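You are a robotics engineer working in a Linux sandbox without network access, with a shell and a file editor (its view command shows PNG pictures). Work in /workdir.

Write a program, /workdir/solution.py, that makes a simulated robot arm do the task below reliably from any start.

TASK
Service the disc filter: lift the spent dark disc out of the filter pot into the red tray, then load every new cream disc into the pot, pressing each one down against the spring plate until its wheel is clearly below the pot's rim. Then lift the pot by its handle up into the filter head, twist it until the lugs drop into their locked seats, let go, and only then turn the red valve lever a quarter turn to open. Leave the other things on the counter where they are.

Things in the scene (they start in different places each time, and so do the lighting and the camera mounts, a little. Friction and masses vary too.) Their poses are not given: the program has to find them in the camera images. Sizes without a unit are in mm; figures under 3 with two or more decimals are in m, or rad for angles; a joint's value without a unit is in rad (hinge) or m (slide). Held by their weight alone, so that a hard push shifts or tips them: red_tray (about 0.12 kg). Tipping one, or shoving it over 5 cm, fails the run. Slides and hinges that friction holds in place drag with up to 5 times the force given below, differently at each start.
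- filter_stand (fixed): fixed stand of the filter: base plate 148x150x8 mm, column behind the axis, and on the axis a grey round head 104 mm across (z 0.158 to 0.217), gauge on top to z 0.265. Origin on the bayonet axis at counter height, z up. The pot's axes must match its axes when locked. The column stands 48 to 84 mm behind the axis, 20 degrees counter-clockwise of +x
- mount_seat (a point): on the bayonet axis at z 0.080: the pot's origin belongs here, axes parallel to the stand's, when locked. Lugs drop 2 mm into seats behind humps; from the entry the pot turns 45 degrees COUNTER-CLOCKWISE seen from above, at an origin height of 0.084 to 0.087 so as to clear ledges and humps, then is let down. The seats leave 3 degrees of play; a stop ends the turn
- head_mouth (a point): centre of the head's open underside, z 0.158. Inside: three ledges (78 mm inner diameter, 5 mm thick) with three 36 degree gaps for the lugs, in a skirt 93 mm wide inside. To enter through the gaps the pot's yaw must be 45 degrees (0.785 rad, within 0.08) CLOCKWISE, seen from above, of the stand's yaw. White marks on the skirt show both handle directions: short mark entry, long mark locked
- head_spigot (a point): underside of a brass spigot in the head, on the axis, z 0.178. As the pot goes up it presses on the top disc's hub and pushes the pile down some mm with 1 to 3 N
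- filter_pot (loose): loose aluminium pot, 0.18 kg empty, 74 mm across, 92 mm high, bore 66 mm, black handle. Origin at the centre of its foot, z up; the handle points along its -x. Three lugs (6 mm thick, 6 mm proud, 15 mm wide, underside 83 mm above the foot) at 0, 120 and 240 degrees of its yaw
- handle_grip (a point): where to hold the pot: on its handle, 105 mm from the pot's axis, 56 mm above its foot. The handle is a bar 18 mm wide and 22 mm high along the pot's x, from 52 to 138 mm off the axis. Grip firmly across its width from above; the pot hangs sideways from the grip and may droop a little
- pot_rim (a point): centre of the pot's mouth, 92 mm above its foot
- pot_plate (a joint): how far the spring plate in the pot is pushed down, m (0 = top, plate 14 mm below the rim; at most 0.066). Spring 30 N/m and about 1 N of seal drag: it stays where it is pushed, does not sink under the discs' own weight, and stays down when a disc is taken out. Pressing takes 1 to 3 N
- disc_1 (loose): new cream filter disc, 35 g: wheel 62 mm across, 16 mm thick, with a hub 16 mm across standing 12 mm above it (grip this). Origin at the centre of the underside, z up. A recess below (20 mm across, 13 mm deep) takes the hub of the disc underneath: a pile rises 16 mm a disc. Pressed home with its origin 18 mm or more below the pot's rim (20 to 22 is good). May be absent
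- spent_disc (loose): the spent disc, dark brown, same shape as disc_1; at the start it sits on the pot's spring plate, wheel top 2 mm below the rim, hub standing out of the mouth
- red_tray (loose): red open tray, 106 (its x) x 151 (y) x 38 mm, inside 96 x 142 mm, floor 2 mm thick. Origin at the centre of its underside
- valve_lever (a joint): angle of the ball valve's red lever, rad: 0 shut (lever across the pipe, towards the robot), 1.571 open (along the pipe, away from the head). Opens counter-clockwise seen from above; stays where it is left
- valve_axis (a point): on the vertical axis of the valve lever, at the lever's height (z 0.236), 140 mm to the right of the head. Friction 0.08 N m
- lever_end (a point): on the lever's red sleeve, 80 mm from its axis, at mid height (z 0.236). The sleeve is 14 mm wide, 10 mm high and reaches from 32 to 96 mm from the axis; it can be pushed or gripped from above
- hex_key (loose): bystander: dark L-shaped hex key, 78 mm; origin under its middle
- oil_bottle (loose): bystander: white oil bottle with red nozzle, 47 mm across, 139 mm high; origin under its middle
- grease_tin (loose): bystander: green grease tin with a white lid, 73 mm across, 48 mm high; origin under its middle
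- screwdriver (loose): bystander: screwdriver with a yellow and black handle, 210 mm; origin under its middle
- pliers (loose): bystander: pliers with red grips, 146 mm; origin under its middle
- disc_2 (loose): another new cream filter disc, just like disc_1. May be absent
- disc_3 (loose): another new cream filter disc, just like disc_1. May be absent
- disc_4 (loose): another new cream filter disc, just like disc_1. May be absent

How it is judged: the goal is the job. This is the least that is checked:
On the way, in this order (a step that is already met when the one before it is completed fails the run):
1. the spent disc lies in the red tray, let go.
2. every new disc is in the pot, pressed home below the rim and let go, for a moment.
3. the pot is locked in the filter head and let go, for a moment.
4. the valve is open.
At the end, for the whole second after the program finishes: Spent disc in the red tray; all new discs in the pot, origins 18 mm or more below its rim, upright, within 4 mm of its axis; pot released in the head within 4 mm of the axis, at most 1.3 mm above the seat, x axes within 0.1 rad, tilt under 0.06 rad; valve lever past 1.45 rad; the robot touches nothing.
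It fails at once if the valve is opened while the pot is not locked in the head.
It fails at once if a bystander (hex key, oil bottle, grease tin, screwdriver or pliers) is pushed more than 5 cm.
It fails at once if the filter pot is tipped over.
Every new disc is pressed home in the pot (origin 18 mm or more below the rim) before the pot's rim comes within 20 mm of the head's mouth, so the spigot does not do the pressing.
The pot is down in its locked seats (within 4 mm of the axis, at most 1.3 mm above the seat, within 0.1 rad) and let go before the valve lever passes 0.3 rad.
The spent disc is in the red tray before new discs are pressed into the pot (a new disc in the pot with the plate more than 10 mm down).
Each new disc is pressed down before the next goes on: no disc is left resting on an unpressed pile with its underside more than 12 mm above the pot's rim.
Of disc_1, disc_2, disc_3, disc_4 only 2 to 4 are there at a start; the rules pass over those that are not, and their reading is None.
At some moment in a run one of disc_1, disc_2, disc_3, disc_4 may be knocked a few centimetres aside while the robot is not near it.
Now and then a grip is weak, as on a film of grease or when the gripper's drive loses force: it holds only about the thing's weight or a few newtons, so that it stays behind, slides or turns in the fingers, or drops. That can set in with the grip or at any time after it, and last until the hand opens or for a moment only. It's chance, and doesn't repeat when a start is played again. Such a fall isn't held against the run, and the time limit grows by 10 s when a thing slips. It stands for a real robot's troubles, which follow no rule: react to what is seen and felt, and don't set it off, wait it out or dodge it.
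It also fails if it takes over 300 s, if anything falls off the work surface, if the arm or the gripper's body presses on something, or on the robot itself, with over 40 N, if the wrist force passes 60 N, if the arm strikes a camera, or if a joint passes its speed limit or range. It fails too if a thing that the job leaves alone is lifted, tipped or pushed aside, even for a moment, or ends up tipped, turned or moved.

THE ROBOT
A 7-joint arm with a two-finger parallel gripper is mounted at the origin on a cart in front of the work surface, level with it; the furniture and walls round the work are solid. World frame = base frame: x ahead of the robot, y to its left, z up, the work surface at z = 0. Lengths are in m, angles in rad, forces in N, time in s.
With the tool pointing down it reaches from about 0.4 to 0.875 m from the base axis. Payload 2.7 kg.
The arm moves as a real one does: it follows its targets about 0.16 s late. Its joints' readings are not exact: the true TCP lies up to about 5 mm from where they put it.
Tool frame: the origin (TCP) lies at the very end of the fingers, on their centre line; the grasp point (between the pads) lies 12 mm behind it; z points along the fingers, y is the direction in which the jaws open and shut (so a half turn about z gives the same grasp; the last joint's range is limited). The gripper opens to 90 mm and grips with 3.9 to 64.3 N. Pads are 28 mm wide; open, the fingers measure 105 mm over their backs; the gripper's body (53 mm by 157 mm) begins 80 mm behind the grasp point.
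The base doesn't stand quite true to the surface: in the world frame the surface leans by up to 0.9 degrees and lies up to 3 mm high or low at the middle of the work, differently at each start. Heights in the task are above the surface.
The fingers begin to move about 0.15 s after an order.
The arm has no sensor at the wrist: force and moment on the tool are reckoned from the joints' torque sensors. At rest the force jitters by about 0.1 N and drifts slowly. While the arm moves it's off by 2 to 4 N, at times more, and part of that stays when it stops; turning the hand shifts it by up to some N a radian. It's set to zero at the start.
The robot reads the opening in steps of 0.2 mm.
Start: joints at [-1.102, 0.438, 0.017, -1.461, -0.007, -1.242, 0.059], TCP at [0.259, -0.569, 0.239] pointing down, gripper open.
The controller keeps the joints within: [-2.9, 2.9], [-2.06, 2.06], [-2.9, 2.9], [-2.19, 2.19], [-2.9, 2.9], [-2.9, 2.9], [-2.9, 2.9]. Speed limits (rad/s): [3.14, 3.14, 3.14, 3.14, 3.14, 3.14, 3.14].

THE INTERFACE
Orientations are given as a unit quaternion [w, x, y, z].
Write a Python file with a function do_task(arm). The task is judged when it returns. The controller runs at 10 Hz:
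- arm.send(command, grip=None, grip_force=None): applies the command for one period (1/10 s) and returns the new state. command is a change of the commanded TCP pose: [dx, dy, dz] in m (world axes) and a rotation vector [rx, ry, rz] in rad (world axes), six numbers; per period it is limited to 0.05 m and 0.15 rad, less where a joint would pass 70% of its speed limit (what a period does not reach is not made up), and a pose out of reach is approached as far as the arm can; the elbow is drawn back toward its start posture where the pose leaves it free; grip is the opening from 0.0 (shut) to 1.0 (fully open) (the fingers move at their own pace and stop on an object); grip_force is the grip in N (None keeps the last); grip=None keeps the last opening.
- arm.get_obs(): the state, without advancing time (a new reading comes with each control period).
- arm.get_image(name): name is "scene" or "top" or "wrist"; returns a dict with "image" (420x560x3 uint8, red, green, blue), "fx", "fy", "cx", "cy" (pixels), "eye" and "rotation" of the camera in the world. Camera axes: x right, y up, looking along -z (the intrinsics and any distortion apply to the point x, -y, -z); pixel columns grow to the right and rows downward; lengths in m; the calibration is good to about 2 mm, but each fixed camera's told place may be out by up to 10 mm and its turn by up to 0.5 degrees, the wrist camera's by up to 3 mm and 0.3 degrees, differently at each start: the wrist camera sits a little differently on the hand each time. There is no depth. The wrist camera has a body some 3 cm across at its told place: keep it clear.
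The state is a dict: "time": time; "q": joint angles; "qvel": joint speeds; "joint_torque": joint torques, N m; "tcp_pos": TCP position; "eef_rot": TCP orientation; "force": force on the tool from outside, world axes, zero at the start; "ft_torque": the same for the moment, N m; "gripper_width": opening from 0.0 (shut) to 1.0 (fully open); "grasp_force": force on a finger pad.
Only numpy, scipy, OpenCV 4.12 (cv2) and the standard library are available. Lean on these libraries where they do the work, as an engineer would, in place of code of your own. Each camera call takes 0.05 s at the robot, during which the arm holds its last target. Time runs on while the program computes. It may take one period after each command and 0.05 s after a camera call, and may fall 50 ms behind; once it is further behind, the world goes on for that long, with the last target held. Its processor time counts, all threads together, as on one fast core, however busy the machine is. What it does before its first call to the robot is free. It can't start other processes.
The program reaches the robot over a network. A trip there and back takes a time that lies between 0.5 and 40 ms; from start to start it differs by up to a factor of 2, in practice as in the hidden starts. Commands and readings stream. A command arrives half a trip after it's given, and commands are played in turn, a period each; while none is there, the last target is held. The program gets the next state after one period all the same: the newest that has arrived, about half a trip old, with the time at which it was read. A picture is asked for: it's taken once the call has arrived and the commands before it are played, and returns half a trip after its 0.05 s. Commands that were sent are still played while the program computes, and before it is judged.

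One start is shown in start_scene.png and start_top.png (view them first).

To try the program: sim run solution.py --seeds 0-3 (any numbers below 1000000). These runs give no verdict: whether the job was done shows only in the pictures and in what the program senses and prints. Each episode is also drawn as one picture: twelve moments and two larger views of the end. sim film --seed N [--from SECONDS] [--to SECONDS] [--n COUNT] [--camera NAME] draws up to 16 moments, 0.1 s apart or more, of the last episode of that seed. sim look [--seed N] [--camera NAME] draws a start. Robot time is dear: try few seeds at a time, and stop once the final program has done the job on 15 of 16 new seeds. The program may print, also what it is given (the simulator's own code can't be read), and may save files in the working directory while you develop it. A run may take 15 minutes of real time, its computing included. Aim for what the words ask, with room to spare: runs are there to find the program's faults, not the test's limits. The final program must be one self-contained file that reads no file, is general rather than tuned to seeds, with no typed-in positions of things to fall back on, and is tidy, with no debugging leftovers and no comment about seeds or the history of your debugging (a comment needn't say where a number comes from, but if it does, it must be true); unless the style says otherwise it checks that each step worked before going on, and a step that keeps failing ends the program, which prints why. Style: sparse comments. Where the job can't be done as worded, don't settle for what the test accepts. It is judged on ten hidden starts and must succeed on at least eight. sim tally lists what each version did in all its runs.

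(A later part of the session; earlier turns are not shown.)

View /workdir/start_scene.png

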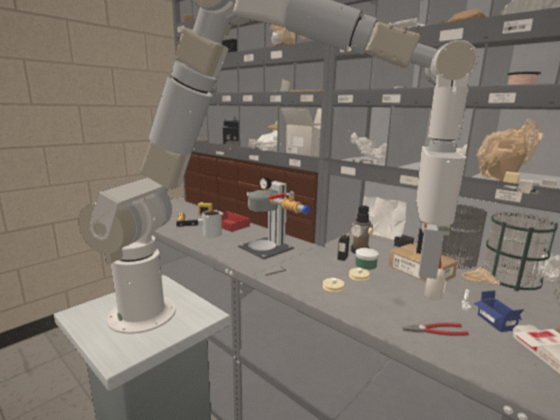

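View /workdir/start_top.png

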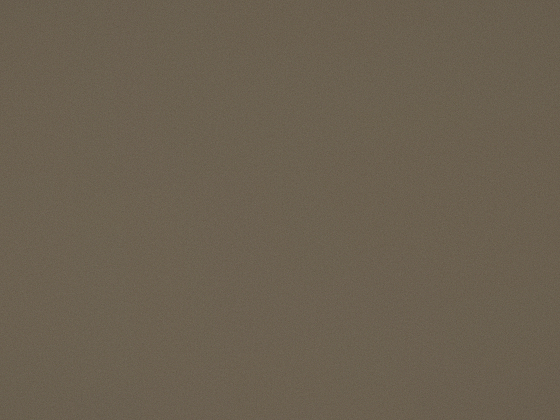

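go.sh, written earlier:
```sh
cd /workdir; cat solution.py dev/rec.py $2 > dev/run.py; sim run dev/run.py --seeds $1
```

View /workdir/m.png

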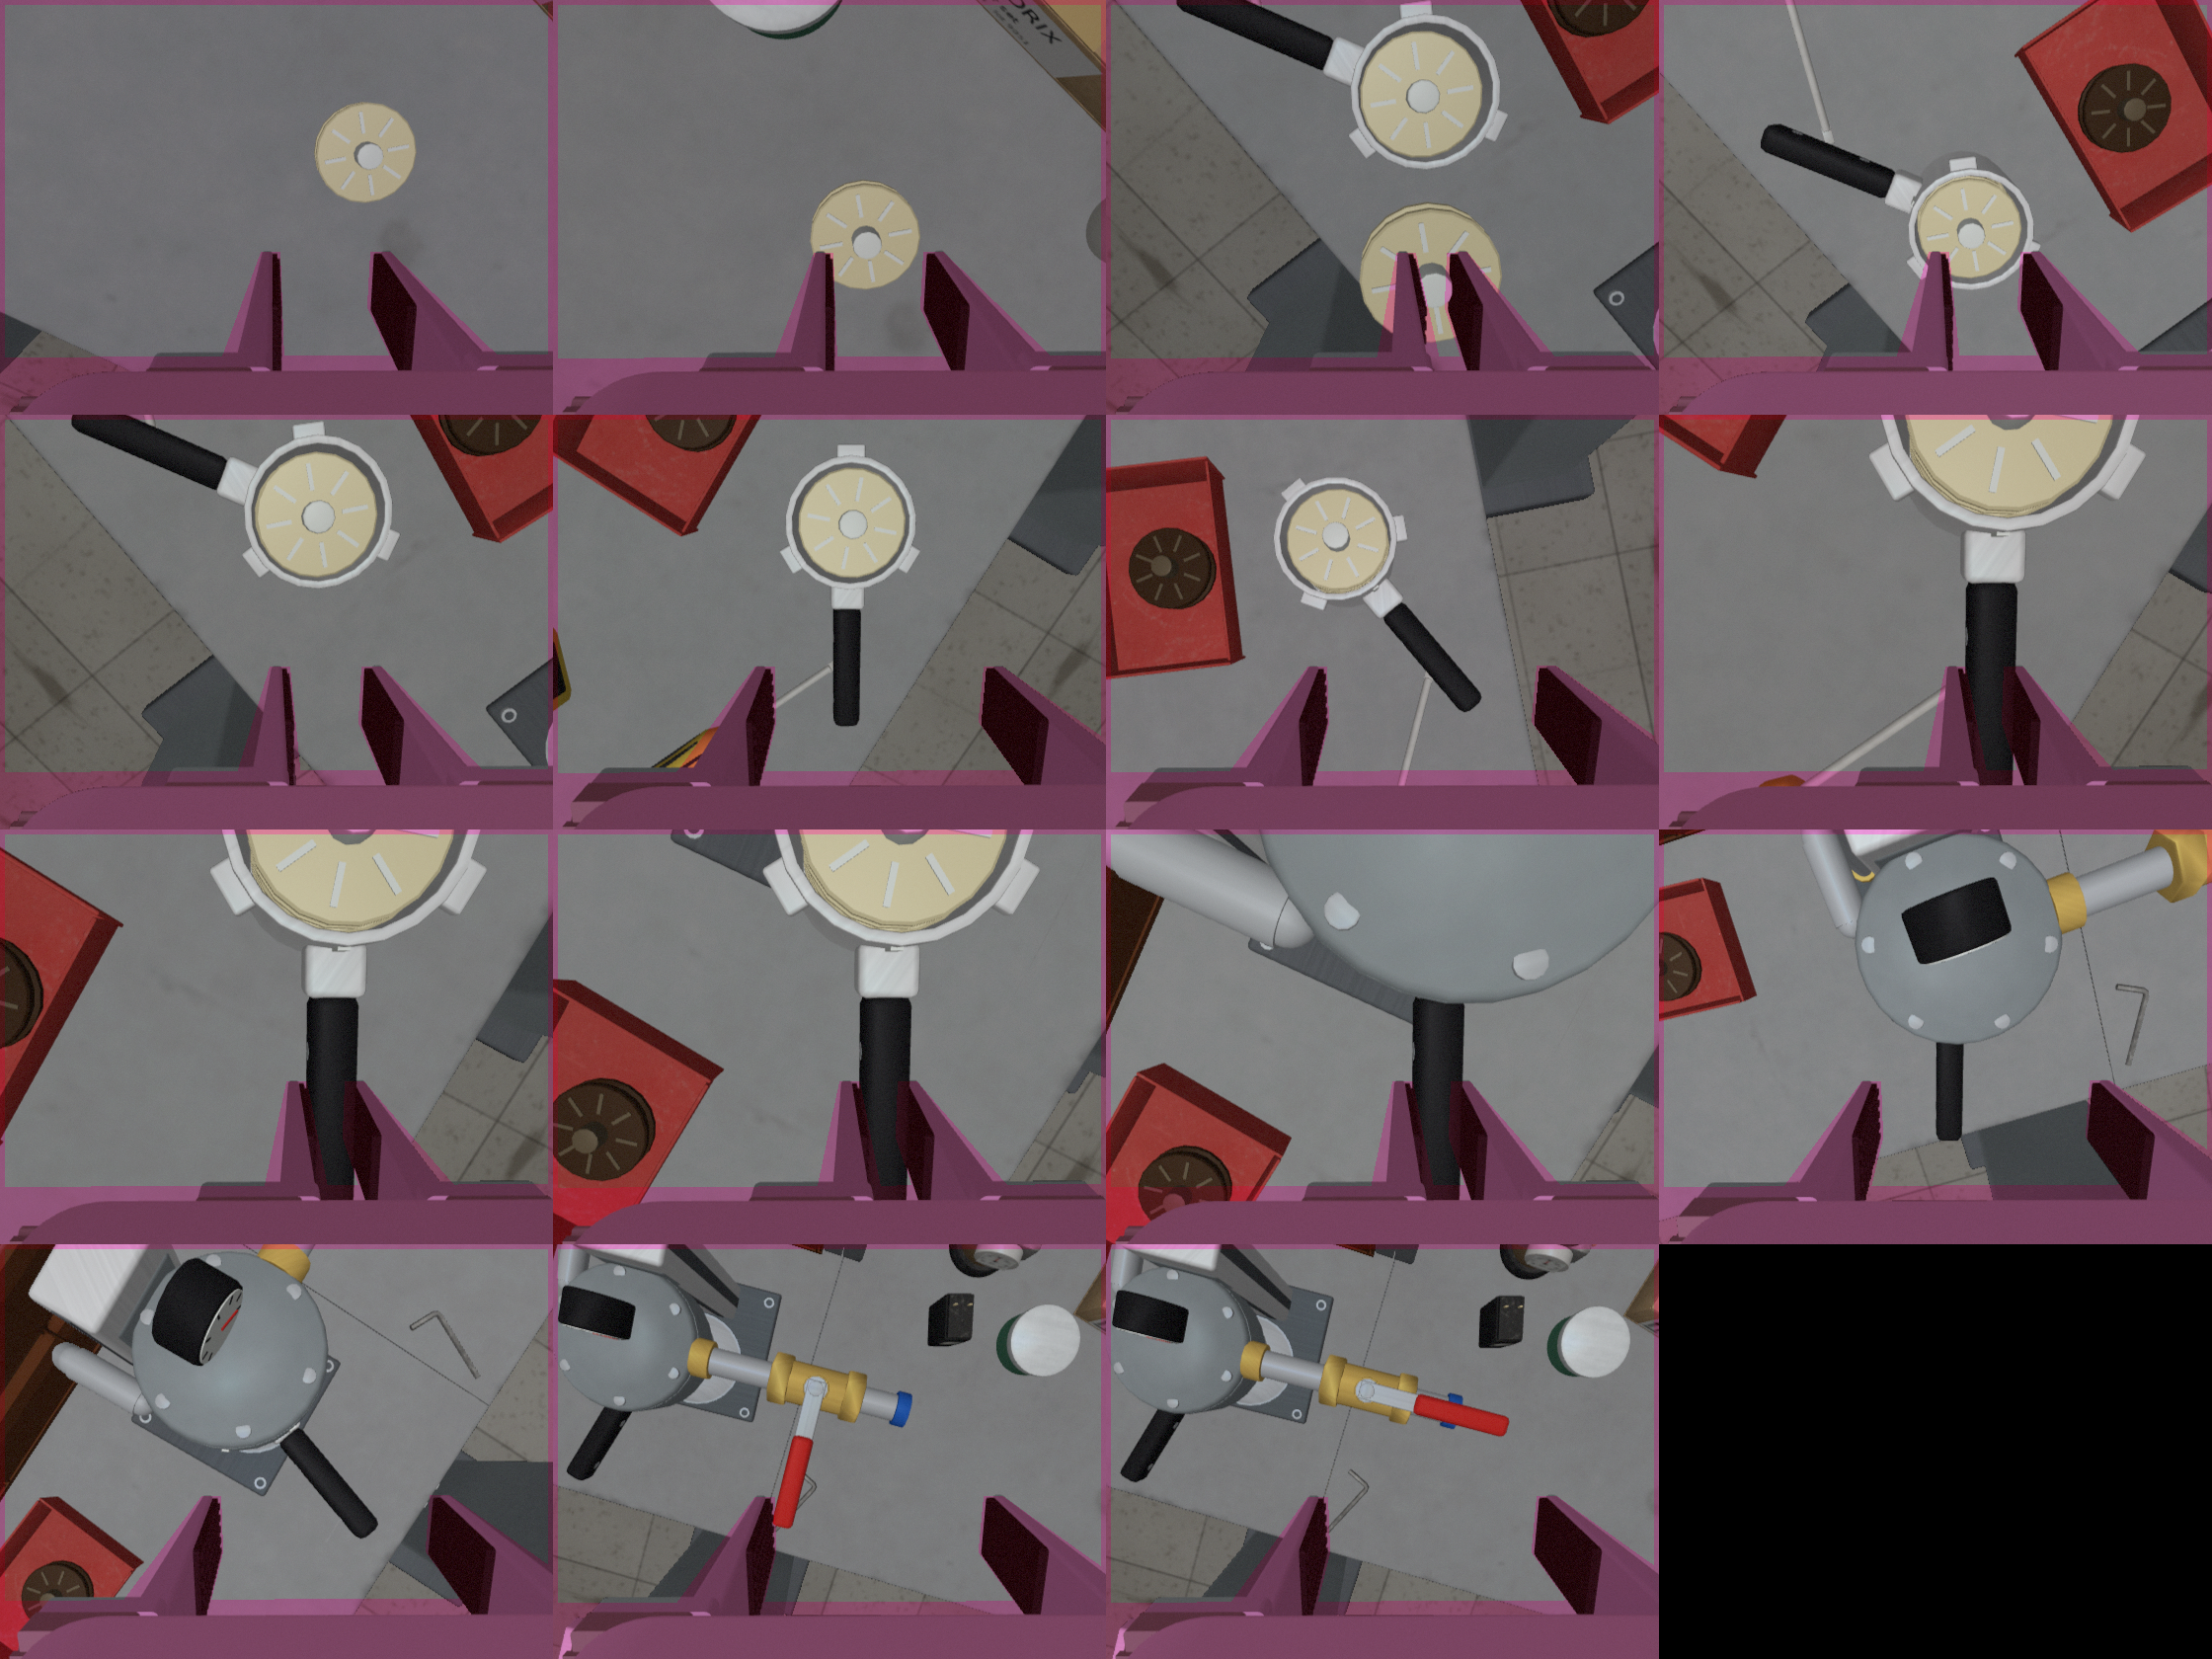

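```bash
cd /workdir; cat > dev/ed.py <<'E'
class Ed:
    def __enter__(s): s.s=open('/workdir/solution.py').read(); return s.rep
    def rep(s,a,b):
        assert s.s.count(a)==1,(s.s.count(a),a)
        s.s=s.s.replace(a,b)
    def __exit__(s,t,*a):
        if t is None: open('/workdir/solution.py','w').write(s.s)
E
python3 - <<'E'
import sys;sys.path[:0]=['/workdir/dev']
from ed import Ed
with Ed() as rep:
    rep("0.0215, 0.0197","0.021, 0.0197")
    rep("CARRY_Z, UNDER_HEAD_Z, TURN_Z, SEAT_Z = 0.021, 0.050,","POT_MOUTH = np.array([0, 0, RIM])\nCARRY_Z, UNDER_HEAD_Z, TURN_Z, SEAT_Z = 0.021, 0.046,")
    rep("POT_TILT = 0.08 ","POT_TILT = 0.09 ")
    rep('''    def follow(self, path, limit, steer=False):
        """Plays a path; stops and returns False if the force changes by more than `limit`."""
''','''    def follow(self, path, limit, focus=None):
        """Plays a path; stops and returns False if the force changes by more than `limit`.

        `focus`, a point in the tool frame, is steered to stay on its track.
        """
        steer = focus is not None
''')
    rep('''                error = (sent[-3] - self.pose)[:3, 3]
                ahead = (sent[-2] - sent[-4])[:3, 3]
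''','''                error = apply(sent[-3], focus) - apply(self.pose, focus)
                ahead = apply(sent[-2], focus) - apply(sent[-4], focus)
''')
    rep("(ahead @ ahead + 1e-8)","(ahead @ ahead + 1e-7)")
    rep("+ 0.25 * error - trim[:3], -0.0015, 0.0015)","+ 0.2 * error - trim[:3], -0.002, 0.002)")
    rep("def feel(self, *poses, speed, limit):","def feel(self, *poses, speed, limit, focus=(0, 0, 0)):")
    rep("speed, 0.5, 3), limit, steer=True)","speed, 0.5, 4), limit, focus)")
    rep('''        def room(poses):
            return min(self.clearance(poses, fingers=False), min(map(reach_margin, poses)) + 0.015, enough)

        options = [(poses_for(yaw + turn, tilt), 0.004 * abs(turn) + 0.03 * tilt)
                   for turn in np.arange(-1.8, 2.5, 0.2) for tilt in tilts]
        options = [(poses, cost) for poses, cost in options
                   if abs(np.angle(np.exp(1j * yaw_of(poses[0])) / complex(*poses[0][:2, 3]))) < 2.65]
        poses = max(options, key=lambda option: room(option[0]) - option[1])[0]
        if room(poses) < 0:
            raise Failure("there is no room for the hand")
        return poses
''','''        options = []
        for turn, tilt in product(np.arange(-1.8, 2.5, 0.2), tilts):
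            poses = poses_for(yaw + turn, tilt)
            last_joint = np.angle(np.exp(1j * yaw_of(poses[0])) / complex(*poses[0][:2, 3]))
            reach, room = min(map(reach_margin, poses)), self.clearance(poses, fingers=False)
            if abs(last_joint) < 2.65 and reach > 0 and room > 0:
                options.append((min(room, reach + 0.015, 0.025) - 0.004 * abs(turn) - 0.04 * abs(tilt), poses))
        if not options:
            raise Failure("there is no room for the hand")
        return max(options, key=lambda option: option[0])[1]
''')
    rep("yaw, tilts=(0.0,), enough=0.025):","yaw, tilts):")
    rep("from collections import namedtuple\n","from collections import namedtuple\nfrom itertools import product\n")
    rep("yaw, tilt)], 0.5, (0, 0.2))","yaw, tilt)], 0.5, (0, 0.2, -0.2))")
    rep('''        robot = self.robot
        lean = Rotation''','''        """Lifts a disc by its hub; returns the tool's pose in the disc's frame."""
        robot = self.robot
        lean = Rotation''')
    rep('''        top = frame(apply(disc, (0, 0, WHEEL_TOP + 0.0025)), lean)
        grasp, hover, _ = self.roomiest(lambda yaw, _: [top @ hand((0, 0, z), yaw) for z in (0, 0.016, 0.06)], 0.5)
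''','''        base = frame(disc[:3, 3], lean)
        grasp, hover, _ = self.roomiest(lambda yaw, tilt: [base @ hand((0, 0, WHEEL_TOP + z + 0.012 * abs(tilt)), yaw, tilt)
                                                           for z in (0.0025, 0.019, 0.06)], 0.5, (0, 0.12, -0.12, -0.22))
''')
    rep('''        robot.move(raised(hover, 0.02), hover, speed=0.15)
''','''        robot.move(raised(hover, 0.03), hover, speed=0.15)
''')
    rep('''        robot.move(raised(robot.target, 0.045), speed=0.08)
''','''        robot.move(raised(robot.target, 0.045), speed=0.08)
        to_tool = inv(base) @ grasp
        return upright((0, 0, 0), -yaw_of(to_tool)) @ to_tool
''')
    rep('''                self.pick_disc(disc)
                self.insert_disc()
''','''                self.insert_disc(self.pick_disc(disc))
''')
    a=open('/workdir/solution.py').read()
    old=a[a.index("    def insert_disc(self):"):a.index("    def press_home")]
    rep(old,'''    def insert_disc(self, to_tool):
        robot = self.robot
        view = self.look_from(self.beside_pot())
        held = max((fit(disc_model("cream"), [view], raised(view.tool @ inv(to_tool), -slid),
                        (0.003, 0.0005, 0.002, 0.005, 0.02, 1e-4)) for slid in (0, 0.006)), key=lambda f: f.quality)
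        if held.quality < 0.5:
            low = raised(robot.target, self.counter(robot.target[:3, 3])[2] + 0.025 - robot.target[2, 3])
            robot.move(raised(low, 0.02), speed=0.1)
            robot.feel(low, speed=0.02, limit=9)
            raise Slip("the disc is askew in the fingers")
        self.track_pot([view])
        to_tool = inv(held.pose) @ view.tool

        def disc_at(height):
            return self.over_pot(height) @ inv(hand((0, 0, 0), 0)) @ to_tool

        # The joints stick and the hand wanders as a move begins, hence the long run-up.
        robot.move(disc_at(0.038), speed=0.15)
        robot.settle(0.0008)
        try:
            robot.feel(disc_at(-PRESS_DEPTH), speed=0.02, limit=10)
        except Slip:
            if robot.pose[2, 3] > disc_at(-0.006)[2, 3]:
                raise
        self.let_go(0.032, 0.075)

''')
    rep("return abs(error[2]) < 0.0013 and","return -0.003 < error[2] < 0.001 and")
    rep('''            robot.settle(0.0004)
            entered = robot.feel(self.in_head(TURN_Z, ENTRY_YAW) @ to_tool, speed=0.016, limit=12)
''','''            robot.settle(0.0008)
            entered = robot.feel(self.in_head(TURN_Z, ENTRY_YAW) @ to_tool, speed=0.016, limit=12,
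                                 focus=apply(inv(to_tool), POT_MOUTH))
''')
    rep('''                       speed=0.035, limit=22)
            robot.settle()
            robot.feel(raised(robot.target, SEAT_Z - TURN_Z - 0.0005), speed=0.008, limit=8)
''','''                       speed=0.027, limit=22, focus=mouth)
            robot.feel(raised(robot.target, SEAT_Z - TURN_Z - 0.0005), speed=0.008, limit=8, focus=mouth)
''')
    rep('''            to_tool = self.bring_pot_into_head(to_tool)
''','''            to_tool = self.bring_pot_into_head(to_tool)
        mouth = apply(inv(to_tool), POT_MOUTH)
''')
    rep("apply(self.pot, (0, 0, RIM))\n","apply(self.pot, POT_MOUTH)\n")
    rep("speed=0.035, limit=25)","speed=0.035, limit=25, focus=(0.075, 0, 0))")
E
cat >> dev/an.py <<'E'
def summary(k):
    L=load(k);print('==',k,'cal',(L.get('cal',np.zeros(1))*1e3).round(1),'stand',show(L['state']['stand']),'tray',show(L['state']['tray'])[[0,1,5]],'bottles',np.round(L['state']['bottles'],3).tolist())
    print(' q',[(f[1][:4],round(float(f[5]),2)) for f in L['fits'] if f[5]<.9 and f[0]>6])
    print(' survey',[(f[1][:4],round(float(f[5]),2)) for f in L['fits'] if f[0]<=6])
    out=[]
    for a,b,ok,kw in L['feels']:
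        S=L['steps'][a:b];f0=L['steps'][a-1][2]['force'];fo=kw.get('focus',(0,0,0))
        lat=[norm((apply(s[1],fo)-apply(s[0],fo))[:2])*1e3 for s in S]
        out.append(f"{S[0][2]['time']:.0f}s {ok} F{max(norm(s[2]['force']-f0) for s in S):.0f} lat{max(lat):.1f}/{max(lat[len(lat)//2:]):.1f}")
    print(' ',' | '.join(out))
    q=np.array([s[2]['q'] for s in L['steps']]);print('  |q|max',abs(q).max(0).round(2))
if __name__=='__main__':
    for k in sys.argv[1:]:summary(k)
E
time bash dev/go.sh 20,10 | tee dev/out.txt; python3 dev/an.py $(grep -oP 'log \K\d+' dev/out.txt)
```

```text
seed 20: ran (159.24 s, 1.66 s of it while the program computed)
  peaks (forces smoothed over 0.04 s; joint_speed as a share of its limit): {'wrist_N': 24.64, 'joint_speed': 0.67}
  printed:
     10.2 s  find the things: done
     25.1 s  calibrate: done
     38.7 s  take out the spent disc: done
             disc 21.9 mm below the rim, 0.9 mm off the axis
     62.4 s  load disc 1 of 3: done
             disc 21.9 mm below the rim, 2.0 mm off the axis
     88.7 s  load disc 2 of 3: done
             disc 21.9 mm below the rim, 1.1 mm off the axis
    112.0 s  load disc 3 of 3: done
             pot 0.4 mm above its seat, turned -0.004 rad from it
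    143.0 s  lock the pot: done
             lever at 1.56 rad
    157.7 s  open the valve: done
    log 48932
seed 10: ran (195.31 s, 1.96 s of it while the program computed)
  peaks (forces smoothed over 0.04 s; joint_speed as a share of its limit): {'wrist_N': 21.83, 'joint_speed': 0.66}
  printed:
      9.5 s  find the things: done
     24.7 s  calibrate: done
     33.4 s  take out the spent disc: it slipped out of the fingers
     46.1 s  take out the spent disc: done
             disc 22.5 mm below the rim, 0.7 mm off the axis
     69.0 s  load disc 1 of 4: done
             disc 22.0 mm below the rim, 0.6 mm off the axis
     96.5 s  load disc 2 of 4: done
             disc 22.4 mm below the rim, 1.6 mm off the axis
    122.5 s  load disc 3 of 4: done
             disc 22.1 mm below the rim, 0.9 mm off the axis
    146.1 s  load disc 4 of 4: done
             pot 0.3 mm above its seat, turned -0.002 rad from it
    177.6 s  lock the pot: done
             lever at 1.57 rad
    193.8 s  open the valve: done
    log 48932
seed 10 drawn, picture: /workdir/pics/film_7_10.png
seed 20 drawn, picture: /workdir/pics/film_7_20.png
2 run
== 48932 cal [ 2.6 -1.2 -1.8 -0.4  0.7  2.8  1.3 -1.2 -0.4  2.1  4.6] stand [514.15   0.95   1.94   6.13   5.71   0.08] tray [586.15 320.71   1.53] bottles [[0.602, -0.499]]
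 q [('hand', 0.89)]
 survey [('stan', 0.87), ('stan', 0.34), ('stan', 0.87), ('stan', 0.33), ('pot_', 0.07), ('pot_', 0.86), ('pot_', 0.84), ('pot_', 0.98), ('pot_', 0.84), ('pot_', 0.98), ('pot_', 0.55), ('pot_', 0.13), ('mode', 1.0), ('mode', 1.0), ('mode', 1.0), ('mode', 0.94), ('mode', 1.0), ('mode', 1.0), ('mode', 1.0), ('mode', 1.0)]
  31s True F2 lat0.3/0.2 | 39s True F3 lat0.3/0.2 | 43s True F3 lat0.7/0.5 | 53s True F2 lat0.2/0.2 | 62s True F3 lat2.5/0.6 | 80s True F3 lat0.8/0.8 | 89s True F2 lat2.7/0.6 | 106s True F4 lat0.8/0.6 | 115s True F5 lat2.6/0.4 | 130s True F4 lat0.4/0.2 | 139s True F4 lat2.6/0.5 | 154s True F2 lat0.4/0.3 | 165s True F3 lat2.7/0.7 | 168s True F8 lat2.2/2.2 | 172s True F4 lat1.9/1.9 | 184s True F2 lat2.4/0.7 | 186s True F10 lat0.8/0.4
  |q|max [1.17 0.74 0.53 2.16 0.43 1.39 2.68]
== 48932 cal [ 2.6 -1.2 -1.8 -0.4  0.7  2.8  1.3 -1.2 -0.4  2.1  4.6] stand [514.15   0.95   1.94   6.13   5.71   0.08] tray [586.15 320.71   1.53] bottles [[0.602, -0.499]]
 q [('hand', 0.89)]
 survey [('stan', 0.87), ('stan', 0.34), ('stan', 0.87), ('stan', 0.33), ('pot_', 0.07), ('pot_', 0.86), ('pot_', 0.84), ('pot_', 0.98), ('pot_', 0.84), ('pot_', 0.98), ('pot_', 0.55), ('pot_', 0.13), ('mode', 1.0), ('mode', 1.0), ('mode', 1.0), ('mode', 0.94), ('mode', 1.0), ('mode', 1.0), ('mode', 1.0), ('mode', 1.0)]
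  31s True F2 lat0.3/0.2 | 39s True F3 lat0.3/0.2 | 43s True F3 lat0.7/0.5 | 53s True F2 lat0.2/0.2 | 62s True F3 lat2.5/0.6 | 80s True F3 lat0.8/0.8 | 89s True F2 lat2.7/0.6 | 106s True F4 lat0.8/0.6 | 115s True F5 lat2.6/0.4 | 130s True F4 lat0.4/0.2 | 139s True F4 lat2.6/0.5 | 154s True F2 lat0.4/0.3 | 165s True F3 lat2.7/0.7 | 168s True F8 lat2.2/2.2 | 172s True F4 lat1.9/1.9 | 184s True F2 lat2.4/0.7 | 186s True F10 lat0.8/0.4
  |q|max [1.17 0.74 0.53 2.16 0.43 1.39 2.68]

real	3m25.182s
user	0m0.042s
sys	0m0.000s
```

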